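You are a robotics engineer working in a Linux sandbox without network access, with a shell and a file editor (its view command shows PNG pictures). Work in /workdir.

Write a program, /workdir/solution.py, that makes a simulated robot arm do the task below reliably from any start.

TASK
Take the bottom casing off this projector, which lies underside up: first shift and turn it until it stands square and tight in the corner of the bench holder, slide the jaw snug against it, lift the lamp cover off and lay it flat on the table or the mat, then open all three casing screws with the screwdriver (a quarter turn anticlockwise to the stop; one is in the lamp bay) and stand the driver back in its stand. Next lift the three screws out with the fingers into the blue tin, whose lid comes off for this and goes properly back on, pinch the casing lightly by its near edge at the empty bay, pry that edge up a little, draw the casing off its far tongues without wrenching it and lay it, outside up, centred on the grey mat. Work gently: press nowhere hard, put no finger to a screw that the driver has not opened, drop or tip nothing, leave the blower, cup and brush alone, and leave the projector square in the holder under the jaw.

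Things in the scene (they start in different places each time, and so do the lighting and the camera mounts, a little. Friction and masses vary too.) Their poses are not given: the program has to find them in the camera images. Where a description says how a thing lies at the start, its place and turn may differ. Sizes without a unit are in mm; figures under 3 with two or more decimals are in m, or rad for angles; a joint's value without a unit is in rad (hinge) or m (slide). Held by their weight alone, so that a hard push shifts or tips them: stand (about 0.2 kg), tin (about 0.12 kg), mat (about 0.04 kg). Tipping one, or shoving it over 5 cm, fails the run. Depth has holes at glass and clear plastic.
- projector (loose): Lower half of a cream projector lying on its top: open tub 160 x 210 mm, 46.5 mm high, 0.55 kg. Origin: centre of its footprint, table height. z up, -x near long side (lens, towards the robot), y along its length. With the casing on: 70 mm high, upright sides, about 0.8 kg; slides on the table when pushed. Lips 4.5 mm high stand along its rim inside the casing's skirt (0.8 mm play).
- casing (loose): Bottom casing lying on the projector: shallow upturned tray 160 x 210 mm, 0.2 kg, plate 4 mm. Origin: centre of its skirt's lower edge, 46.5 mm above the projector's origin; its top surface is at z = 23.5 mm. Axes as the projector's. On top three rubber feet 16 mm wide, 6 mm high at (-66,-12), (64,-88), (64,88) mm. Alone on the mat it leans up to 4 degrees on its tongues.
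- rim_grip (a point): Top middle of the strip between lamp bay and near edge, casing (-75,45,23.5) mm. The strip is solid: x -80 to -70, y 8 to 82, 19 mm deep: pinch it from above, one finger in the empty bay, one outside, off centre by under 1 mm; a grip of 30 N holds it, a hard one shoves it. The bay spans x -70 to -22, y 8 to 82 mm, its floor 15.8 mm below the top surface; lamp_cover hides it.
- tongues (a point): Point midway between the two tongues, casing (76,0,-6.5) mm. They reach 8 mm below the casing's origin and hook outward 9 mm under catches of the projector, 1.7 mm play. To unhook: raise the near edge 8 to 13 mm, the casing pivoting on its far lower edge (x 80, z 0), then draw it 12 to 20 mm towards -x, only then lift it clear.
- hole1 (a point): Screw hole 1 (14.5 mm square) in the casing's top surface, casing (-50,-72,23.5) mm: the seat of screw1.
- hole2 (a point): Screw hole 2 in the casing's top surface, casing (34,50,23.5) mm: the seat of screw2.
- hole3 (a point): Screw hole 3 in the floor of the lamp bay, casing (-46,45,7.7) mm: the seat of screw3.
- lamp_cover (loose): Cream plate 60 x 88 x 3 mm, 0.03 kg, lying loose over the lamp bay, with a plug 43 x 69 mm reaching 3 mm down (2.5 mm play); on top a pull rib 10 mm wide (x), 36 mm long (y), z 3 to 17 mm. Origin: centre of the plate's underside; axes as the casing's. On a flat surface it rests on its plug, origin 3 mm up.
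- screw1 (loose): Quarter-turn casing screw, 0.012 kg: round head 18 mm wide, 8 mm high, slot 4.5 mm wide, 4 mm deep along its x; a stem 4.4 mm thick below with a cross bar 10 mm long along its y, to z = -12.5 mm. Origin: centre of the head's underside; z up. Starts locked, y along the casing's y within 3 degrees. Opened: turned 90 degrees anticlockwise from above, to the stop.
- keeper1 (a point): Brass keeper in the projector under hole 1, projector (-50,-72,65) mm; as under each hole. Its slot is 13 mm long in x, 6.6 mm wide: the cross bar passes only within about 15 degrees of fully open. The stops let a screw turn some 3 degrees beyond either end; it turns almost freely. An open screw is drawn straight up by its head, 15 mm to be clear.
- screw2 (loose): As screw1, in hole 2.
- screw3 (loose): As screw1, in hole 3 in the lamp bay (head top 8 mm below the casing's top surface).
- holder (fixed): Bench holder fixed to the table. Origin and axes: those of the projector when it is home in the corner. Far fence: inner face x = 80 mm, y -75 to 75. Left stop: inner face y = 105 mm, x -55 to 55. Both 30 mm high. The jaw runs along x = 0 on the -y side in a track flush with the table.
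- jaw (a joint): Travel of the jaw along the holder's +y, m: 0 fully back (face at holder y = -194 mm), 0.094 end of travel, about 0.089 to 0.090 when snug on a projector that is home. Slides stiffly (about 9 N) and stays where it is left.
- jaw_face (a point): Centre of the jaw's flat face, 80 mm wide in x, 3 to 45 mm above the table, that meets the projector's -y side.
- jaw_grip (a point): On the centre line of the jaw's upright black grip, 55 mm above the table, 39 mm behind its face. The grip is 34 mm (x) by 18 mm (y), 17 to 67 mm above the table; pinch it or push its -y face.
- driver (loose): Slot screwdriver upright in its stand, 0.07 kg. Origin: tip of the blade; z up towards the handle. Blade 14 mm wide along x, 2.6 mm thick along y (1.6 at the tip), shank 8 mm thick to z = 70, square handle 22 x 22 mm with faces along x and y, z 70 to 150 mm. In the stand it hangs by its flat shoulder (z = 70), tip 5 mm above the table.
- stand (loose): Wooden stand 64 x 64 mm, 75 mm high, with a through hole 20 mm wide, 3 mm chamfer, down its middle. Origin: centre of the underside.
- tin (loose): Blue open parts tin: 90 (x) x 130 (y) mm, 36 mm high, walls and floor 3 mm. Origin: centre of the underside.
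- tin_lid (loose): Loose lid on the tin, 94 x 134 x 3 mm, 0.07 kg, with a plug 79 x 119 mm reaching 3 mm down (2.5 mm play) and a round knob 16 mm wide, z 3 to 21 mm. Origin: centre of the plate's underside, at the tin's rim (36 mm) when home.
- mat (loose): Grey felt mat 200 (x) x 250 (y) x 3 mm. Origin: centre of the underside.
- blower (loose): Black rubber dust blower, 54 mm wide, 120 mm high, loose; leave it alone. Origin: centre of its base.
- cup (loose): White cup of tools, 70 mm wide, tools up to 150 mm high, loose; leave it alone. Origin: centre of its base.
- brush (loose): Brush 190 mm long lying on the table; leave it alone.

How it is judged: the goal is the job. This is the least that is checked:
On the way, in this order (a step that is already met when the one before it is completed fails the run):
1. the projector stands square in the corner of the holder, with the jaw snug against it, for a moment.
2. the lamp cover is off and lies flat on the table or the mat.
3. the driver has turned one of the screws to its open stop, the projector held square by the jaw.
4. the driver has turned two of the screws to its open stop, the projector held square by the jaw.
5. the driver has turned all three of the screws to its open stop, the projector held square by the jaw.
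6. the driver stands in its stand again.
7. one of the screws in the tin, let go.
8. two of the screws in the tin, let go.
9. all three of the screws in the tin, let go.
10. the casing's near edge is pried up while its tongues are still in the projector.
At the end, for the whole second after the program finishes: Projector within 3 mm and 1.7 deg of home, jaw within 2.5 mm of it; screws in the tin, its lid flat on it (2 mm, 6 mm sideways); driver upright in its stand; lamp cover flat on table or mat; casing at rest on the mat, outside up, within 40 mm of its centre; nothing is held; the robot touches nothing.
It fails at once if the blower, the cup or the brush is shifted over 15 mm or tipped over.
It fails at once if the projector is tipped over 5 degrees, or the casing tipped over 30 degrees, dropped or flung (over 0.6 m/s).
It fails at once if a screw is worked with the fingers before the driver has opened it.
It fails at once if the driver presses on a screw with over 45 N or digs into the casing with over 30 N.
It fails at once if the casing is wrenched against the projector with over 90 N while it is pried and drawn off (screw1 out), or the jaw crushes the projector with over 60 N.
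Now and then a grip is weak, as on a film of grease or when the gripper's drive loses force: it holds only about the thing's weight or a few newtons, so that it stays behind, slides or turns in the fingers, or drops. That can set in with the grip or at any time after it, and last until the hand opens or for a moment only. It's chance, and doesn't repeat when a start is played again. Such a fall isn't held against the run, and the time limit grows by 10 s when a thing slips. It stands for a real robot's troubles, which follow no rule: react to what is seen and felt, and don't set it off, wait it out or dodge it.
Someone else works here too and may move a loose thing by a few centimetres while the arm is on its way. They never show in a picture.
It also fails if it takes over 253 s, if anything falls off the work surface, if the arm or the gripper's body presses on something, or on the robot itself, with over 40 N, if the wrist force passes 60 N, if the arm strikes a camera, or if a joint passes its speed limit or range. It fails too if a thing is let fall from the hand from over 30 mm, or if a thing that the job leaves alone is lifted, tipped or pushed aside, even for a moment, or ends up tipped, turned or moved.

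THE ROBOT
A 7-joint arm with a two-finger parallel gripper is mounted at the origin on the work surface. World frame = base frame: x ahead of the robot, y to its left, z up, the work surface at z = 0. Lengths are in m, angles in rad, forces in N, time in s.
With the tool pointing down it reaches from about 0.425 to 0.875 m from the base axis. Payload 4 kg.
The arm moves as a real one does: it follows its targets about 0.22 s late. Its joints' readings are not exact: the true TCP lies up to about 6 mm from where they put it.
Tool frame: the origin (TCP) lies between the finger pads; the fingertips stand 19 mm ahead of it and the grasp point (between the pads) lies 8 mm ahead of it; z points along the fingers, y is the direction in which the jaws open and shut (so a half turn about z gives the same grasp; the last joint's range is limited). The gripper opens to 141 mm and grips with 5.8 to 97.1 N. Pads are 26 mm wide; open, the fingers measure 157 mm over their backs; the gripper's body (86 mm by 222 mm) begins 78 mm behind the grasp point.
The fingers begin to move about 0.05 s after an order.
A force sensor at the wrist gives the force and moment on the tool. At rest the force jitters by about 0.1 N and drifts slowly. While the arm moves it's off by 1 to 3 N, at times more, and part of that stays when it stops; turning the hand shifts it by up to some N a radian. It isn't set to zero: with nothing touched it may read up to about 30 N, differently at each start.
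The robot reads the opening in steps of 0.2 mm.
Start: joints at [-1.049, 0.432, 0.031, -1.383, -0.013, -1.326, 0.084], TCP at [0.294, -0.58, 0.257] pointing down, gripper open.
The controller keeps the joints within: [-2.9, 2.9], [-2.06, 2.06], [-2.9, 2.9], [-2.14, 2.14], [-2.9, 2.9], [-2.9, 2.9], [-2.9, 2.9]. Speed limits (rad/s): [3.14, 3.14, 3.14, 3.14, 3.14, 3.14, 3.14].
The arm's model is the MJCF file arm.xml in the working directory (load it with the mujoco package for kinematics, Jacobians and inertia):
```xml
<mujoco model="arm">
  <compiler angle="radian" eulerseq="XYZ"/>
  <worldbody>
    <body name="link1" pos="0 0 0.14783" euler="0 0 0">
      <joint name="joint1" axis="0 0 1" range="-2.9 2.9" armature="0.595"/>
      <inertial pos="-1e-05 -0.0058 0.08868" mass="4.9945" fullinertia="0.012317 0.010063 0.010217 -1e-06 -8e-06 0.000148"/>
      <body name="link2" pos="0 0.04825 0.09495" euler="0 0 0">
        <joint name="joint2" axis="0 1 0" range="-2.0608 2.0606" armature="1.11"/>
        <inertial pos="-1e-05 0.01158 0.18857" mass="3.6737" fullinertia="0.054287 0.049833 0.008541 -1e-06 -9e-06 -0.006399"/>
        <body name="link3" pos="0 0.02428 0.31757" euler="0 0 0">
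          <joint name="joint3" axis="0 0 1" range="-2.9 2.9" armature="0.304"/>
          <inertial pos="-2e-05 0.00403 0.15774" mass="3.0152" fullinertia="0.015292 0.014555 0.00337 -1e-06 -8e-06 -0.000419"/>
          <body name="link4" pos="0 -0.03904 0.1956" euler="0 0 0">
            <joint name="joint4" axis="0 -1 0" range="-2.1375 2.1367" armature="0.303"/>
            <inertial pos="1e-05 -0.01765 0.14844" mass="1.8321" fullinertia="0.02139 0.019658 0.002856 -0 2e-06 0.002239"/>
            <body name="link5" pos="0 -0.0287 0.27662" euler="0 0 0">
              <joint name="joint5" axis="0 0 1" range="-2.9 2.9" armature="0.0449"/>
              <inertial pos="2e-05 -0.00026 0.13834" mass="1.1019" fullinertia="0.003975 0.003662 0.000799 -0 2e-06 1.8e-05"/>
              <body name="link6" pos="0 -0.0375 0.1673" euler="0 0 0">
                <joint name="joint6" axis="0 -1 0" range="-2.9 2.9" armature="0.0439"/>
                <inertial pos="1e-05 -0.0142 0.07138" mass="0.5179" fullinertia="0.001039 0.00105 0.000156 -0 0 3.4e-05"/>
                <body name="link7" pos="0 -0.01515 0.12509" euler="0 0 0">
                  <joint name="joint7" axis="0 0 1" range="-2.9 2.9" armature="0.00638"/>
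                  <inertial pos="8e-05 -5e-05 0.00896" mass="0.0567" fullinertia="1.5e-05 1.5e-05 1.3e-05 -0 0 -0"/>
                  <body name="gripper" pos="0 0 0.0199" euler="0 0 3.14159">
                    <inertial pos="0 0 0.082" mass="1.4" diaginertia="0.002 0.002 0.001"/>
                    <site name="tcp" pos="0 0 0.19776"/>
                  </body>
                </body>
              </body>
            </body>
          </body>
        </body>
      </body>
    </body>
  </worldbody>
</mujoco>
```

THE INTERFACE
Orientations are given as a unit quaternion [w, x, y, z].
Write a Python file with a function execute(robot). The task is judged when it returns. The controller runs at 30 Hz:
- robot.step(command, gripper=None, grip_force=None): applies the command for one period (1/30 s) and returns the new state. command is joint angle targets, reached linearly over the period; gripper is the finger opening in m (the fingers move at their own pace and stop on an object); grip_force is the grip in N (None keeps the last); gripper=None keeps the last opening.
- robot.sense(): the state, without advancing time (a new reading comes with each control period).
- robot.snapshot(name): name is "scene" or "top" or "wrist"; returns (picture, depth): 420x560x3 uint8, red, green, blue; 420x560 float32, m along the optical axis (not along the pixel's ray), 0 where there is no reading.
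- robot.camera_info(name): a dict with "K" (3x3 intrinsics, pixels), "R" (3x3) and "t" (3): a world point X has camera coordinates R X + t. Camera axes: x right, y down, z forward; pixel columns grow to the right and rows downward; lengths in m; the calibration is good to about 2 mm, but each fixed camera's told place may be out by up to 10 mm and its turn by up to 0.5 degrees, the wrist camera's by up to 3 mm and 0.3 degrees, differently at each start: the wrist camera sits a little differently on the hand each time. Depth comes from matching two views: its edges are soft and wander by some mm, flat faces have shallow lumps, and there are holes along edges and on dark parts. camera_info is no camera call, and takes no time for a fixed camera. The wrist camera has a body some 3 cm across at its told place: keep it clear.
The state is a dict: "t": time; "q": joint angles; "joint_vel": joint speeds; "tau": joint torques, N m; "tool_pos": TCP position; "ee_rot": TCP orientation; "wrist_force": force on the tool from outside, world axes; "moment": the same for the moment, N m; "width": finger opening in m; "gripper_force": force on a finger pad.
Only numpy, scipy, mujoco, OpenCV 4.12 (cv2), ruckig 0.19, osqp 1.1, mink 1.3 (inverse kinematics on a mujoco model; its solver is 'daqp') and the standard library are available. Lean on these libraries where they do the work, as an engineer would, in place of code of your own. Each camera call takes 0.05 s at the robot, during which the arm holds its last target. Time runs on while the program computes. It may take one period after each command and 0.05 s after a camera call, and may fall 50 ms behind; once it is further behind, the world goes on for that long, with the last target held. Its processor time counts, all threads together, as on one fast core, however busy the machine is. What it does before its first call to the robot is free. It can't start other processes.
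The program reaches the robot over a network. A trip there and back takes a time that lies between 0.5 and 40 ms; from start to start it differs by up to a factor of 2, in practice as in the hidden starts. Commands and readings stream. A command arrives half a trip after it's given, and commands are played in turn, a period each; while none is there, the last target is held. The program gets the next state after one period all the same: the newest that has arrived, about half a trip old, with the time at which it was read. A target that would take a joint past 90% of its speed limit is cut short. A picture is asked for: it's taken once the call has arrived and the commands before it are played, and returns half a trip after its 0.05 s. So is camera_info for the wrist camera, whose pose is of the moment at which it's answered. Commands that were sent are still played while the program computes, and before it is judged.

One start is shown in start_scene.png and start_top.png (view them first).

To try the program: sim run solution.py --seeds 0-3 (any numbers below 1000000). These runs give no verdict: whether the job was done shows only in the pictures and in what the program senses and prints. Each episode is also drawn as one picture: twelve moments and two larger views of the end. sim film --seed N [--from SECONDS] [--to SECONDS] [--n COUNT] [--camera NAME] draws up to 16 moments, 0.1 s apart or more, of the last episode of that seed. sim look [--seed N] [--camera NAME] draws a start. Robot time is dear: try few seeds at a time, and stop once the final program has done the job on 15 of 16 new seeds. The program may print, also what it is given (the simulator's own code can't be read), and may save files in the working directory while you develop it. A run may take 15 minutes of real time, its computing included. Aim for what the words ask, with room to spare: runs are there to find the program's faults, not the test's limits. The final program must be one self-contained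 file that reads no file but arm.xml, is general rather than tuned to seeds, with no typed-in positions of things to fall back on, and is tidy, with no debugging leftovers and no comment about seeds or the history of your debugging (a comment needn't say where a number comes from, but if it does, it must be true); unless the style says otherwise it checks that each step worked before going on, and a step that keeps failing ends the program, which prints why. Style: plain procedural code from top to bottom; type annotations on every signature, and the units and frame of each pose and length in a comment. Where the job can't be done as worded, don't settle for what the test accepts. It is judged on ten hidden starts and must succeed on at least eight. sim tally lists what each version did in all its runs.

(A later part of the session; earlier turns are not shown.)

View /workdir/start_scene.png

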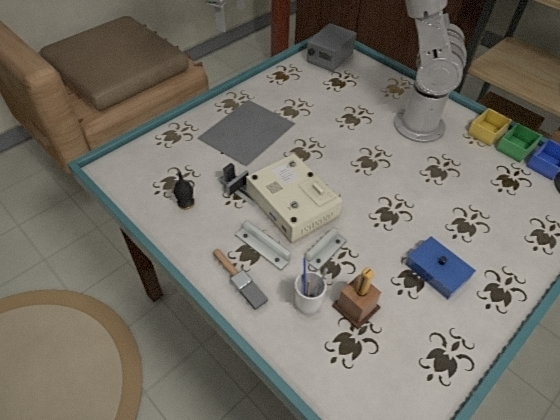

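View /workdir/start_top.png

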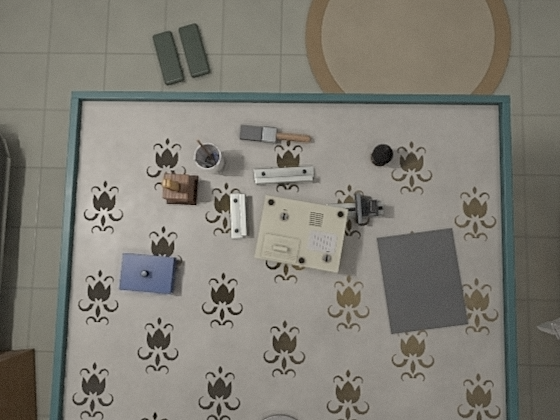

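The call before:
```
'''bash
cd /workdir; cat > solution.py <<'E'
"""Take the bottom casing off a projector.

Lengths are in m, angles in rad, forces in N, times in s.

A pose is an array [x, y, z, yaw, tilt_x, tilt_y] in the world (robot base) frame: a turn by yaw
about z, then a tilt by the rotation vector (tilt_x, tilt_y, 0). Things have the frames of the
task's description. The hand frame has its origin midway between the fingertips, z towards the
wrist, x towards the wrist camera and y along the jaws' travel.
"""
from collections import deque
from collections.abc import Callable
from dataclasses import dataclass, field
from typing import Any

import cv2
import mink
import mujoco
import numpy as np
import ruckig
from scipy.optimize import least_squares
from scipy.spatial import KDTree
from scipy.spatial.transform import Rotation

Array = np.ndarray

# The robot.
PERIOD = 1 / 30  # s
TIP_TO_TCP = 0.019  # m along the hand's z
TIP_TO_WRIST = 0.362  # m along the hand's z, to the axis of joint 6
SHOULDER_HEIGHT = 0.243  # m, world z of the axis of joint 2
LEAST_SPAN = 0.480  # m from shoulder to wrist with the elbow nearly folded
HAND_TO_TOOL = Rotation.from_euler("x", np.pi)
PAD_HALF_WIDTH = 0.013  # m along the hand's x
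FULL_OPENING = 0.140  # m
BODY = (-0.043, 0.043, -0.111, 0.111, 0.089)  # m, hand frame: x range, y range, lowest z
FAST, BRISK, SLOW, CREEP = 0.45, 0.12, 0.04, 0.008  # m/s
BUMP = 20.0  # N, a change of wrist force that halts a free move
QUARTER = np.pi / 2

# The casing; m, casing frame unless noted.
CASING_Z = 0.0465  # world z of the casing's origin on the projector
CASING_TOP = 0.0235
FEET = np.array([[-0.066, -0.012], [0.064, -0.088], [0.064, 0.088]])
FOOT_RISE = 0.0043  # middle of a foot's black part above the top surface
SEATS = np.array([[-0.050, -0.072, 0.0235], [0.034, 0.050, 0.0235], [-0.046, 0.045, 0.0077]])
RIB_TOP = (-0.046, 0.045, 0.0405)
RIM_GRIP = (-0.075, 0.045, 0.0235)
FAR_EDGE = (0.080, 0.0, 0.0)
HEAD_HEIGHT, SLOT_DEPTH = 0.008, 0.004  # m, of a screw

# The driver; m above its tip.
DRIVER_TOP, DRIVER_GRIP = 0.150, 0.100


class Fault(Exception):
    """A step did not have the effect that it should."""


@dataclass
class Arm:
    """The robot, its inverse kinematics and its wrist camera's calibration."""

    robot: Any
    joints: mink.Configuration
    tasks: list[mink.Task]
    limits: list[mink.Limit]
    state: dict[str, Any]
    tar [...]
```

```text
0.06 [ 0.579 -0.065  0.047 -0.078] [ 0.46   0.377  0.039 -0.178] [ 0.595  0.249  0.075 -0.006] [ 0.482 -0.389  0.003 -1.293] 5970 [0.305 0.398] [0.276 0.408]
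0.05 [ 0.567 -0.043  0.046  0.141] [0.426 0.303 0.039 0.095] [ 0.603  0.27   0.077 -0.213] [ 0.515 -0.372  0.003 -1.35 ] 5685 [0.551 0.418] [0.278 0.443]
the mat is not to be seen
the mat is not to be seen
0.05 [ 0.596 -0.038  0.047  0.117] [0.432 0.326 0.039 0.217] [0.575 0.265 0.076 0.013] [ 0.508 -0.366  0.003 -1.361] 5485 [0.558 0.41 ] [0.267 0.446]
0.05 [ 0.563 -0.08   0.047 -0.306] [0.42  0.314 0.039 0.01 ] [0.641 0.212 0.077 0.101] [ 0.456 -0.35   0.003 -1.235] 5740 [0.577 0.386] [0.261 0.43 ]
the mat is not to be seen
0.05 [ 0.546 -0.078  0.047  0.109] [ 0.468  0.284  0.039 -0.23 ] [0.622 0.251 0.076 1.487] [ 0.414 -0.407  0.003 -1.284] 5792 [0.341 0.361] [0.32 0.39]
0.05 [ 0.592 -0.015  0.046 -0.226] [ 0.494  0.265  0.039 -0.02 ] [ 0.656  0.267  0.075 -0.141] [ 0.484 -0.338  0.003 -1.247] 5598 [0.56 0.43] [0.329 0.365]
0.05 [ 0.54  -0.086  0.047 -0.179] [ 0.45   0.296  0.039 -0.184] [ 0.602  0.181  0.075 -0.039] [ 0.445 -0.42   0.003 -1.524] 5746 [0.61 0.35] [0.301 0.414]
0.05 [ 0.519 -0.025  0.047  0.159] [ 0.656  0.269  0.039 -0.2  ] [0.498 0.287 0.075 0.122] [ 0.441 -0.356  0.003 -1.257] 5583 [0.399 0.41 ] [0.379 0.43 ]
0.05 [ 0.583  0.001  0.047 -0.101] [0.495 0.278 0.039 0.19 ] [ 0.655  0.261  0.077 -0.17 ] [ 0.513 -0.334  0.003 -1.398] 5703 [0.346 0.367] [0.325 0.387]
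the mat is not to be seen
the stand is not to be seen
the mat is not to be seen
the stand is not to be seen
0.1 [ 0.525  0.004  0.047 -0.287] [0.587 0.272 0.039 0.087] [0.419 0.268 0.074 0.143] [ 0.477 -0.341  0.003 -1.266] 5575 [0.477 0.413] [0.271 0.419]
the stand is not to be seen
0.07 [ 0.57  -0.022  0.046 -0.082] [ 0.666  0.261  0.039 -0.074] [0.503 0.333 0.075 0.172] [ 0.426 -0.408  0.003 -1.455] 5688 [0.489 0.191] [0.327 0.366]
0.07 [ 0.498  0.002  0.047 -0.177] [ 0.691  0.212  0.039 -0.145] [0.48  0.331 0.077 0.005] [ 0.475 -0.399  0.003 -1.316] 5530 [0.276 0.407] [0.317 0.379]
0.07 [ 0.574 -0.043  0.046  0.109] [ 0.46   0.262  0.038 -0.122] [0.588 0.236 0.076 0.122] [ 0.484 -0.393  0.003 -1.281] 5686 [0.598 0.377] [0.309 0.388]
the mat is not to be seen
0.06 [ 0.567 -0.024  0.047 -0.225] [ 0.441  0.324  0.038 -0.205] [ 0.646  0.266  0.077 -0.121] [ 0.43  -0.316  0.003 -1.304] 5849 [0.311 0.391] [0.281 0.411]
0.05 [ 0.597 -0.049  0.047  0.044] [0.637 0.248 0.038 0.045] [ 0.437  0.354  0.077 -0.178] [ 0.442 -0.321  0.003 -1.353] 5656 [0.492 0.154] [0.28 0.41]
/dev/vda        252G  2.1G   80G   3% /
```

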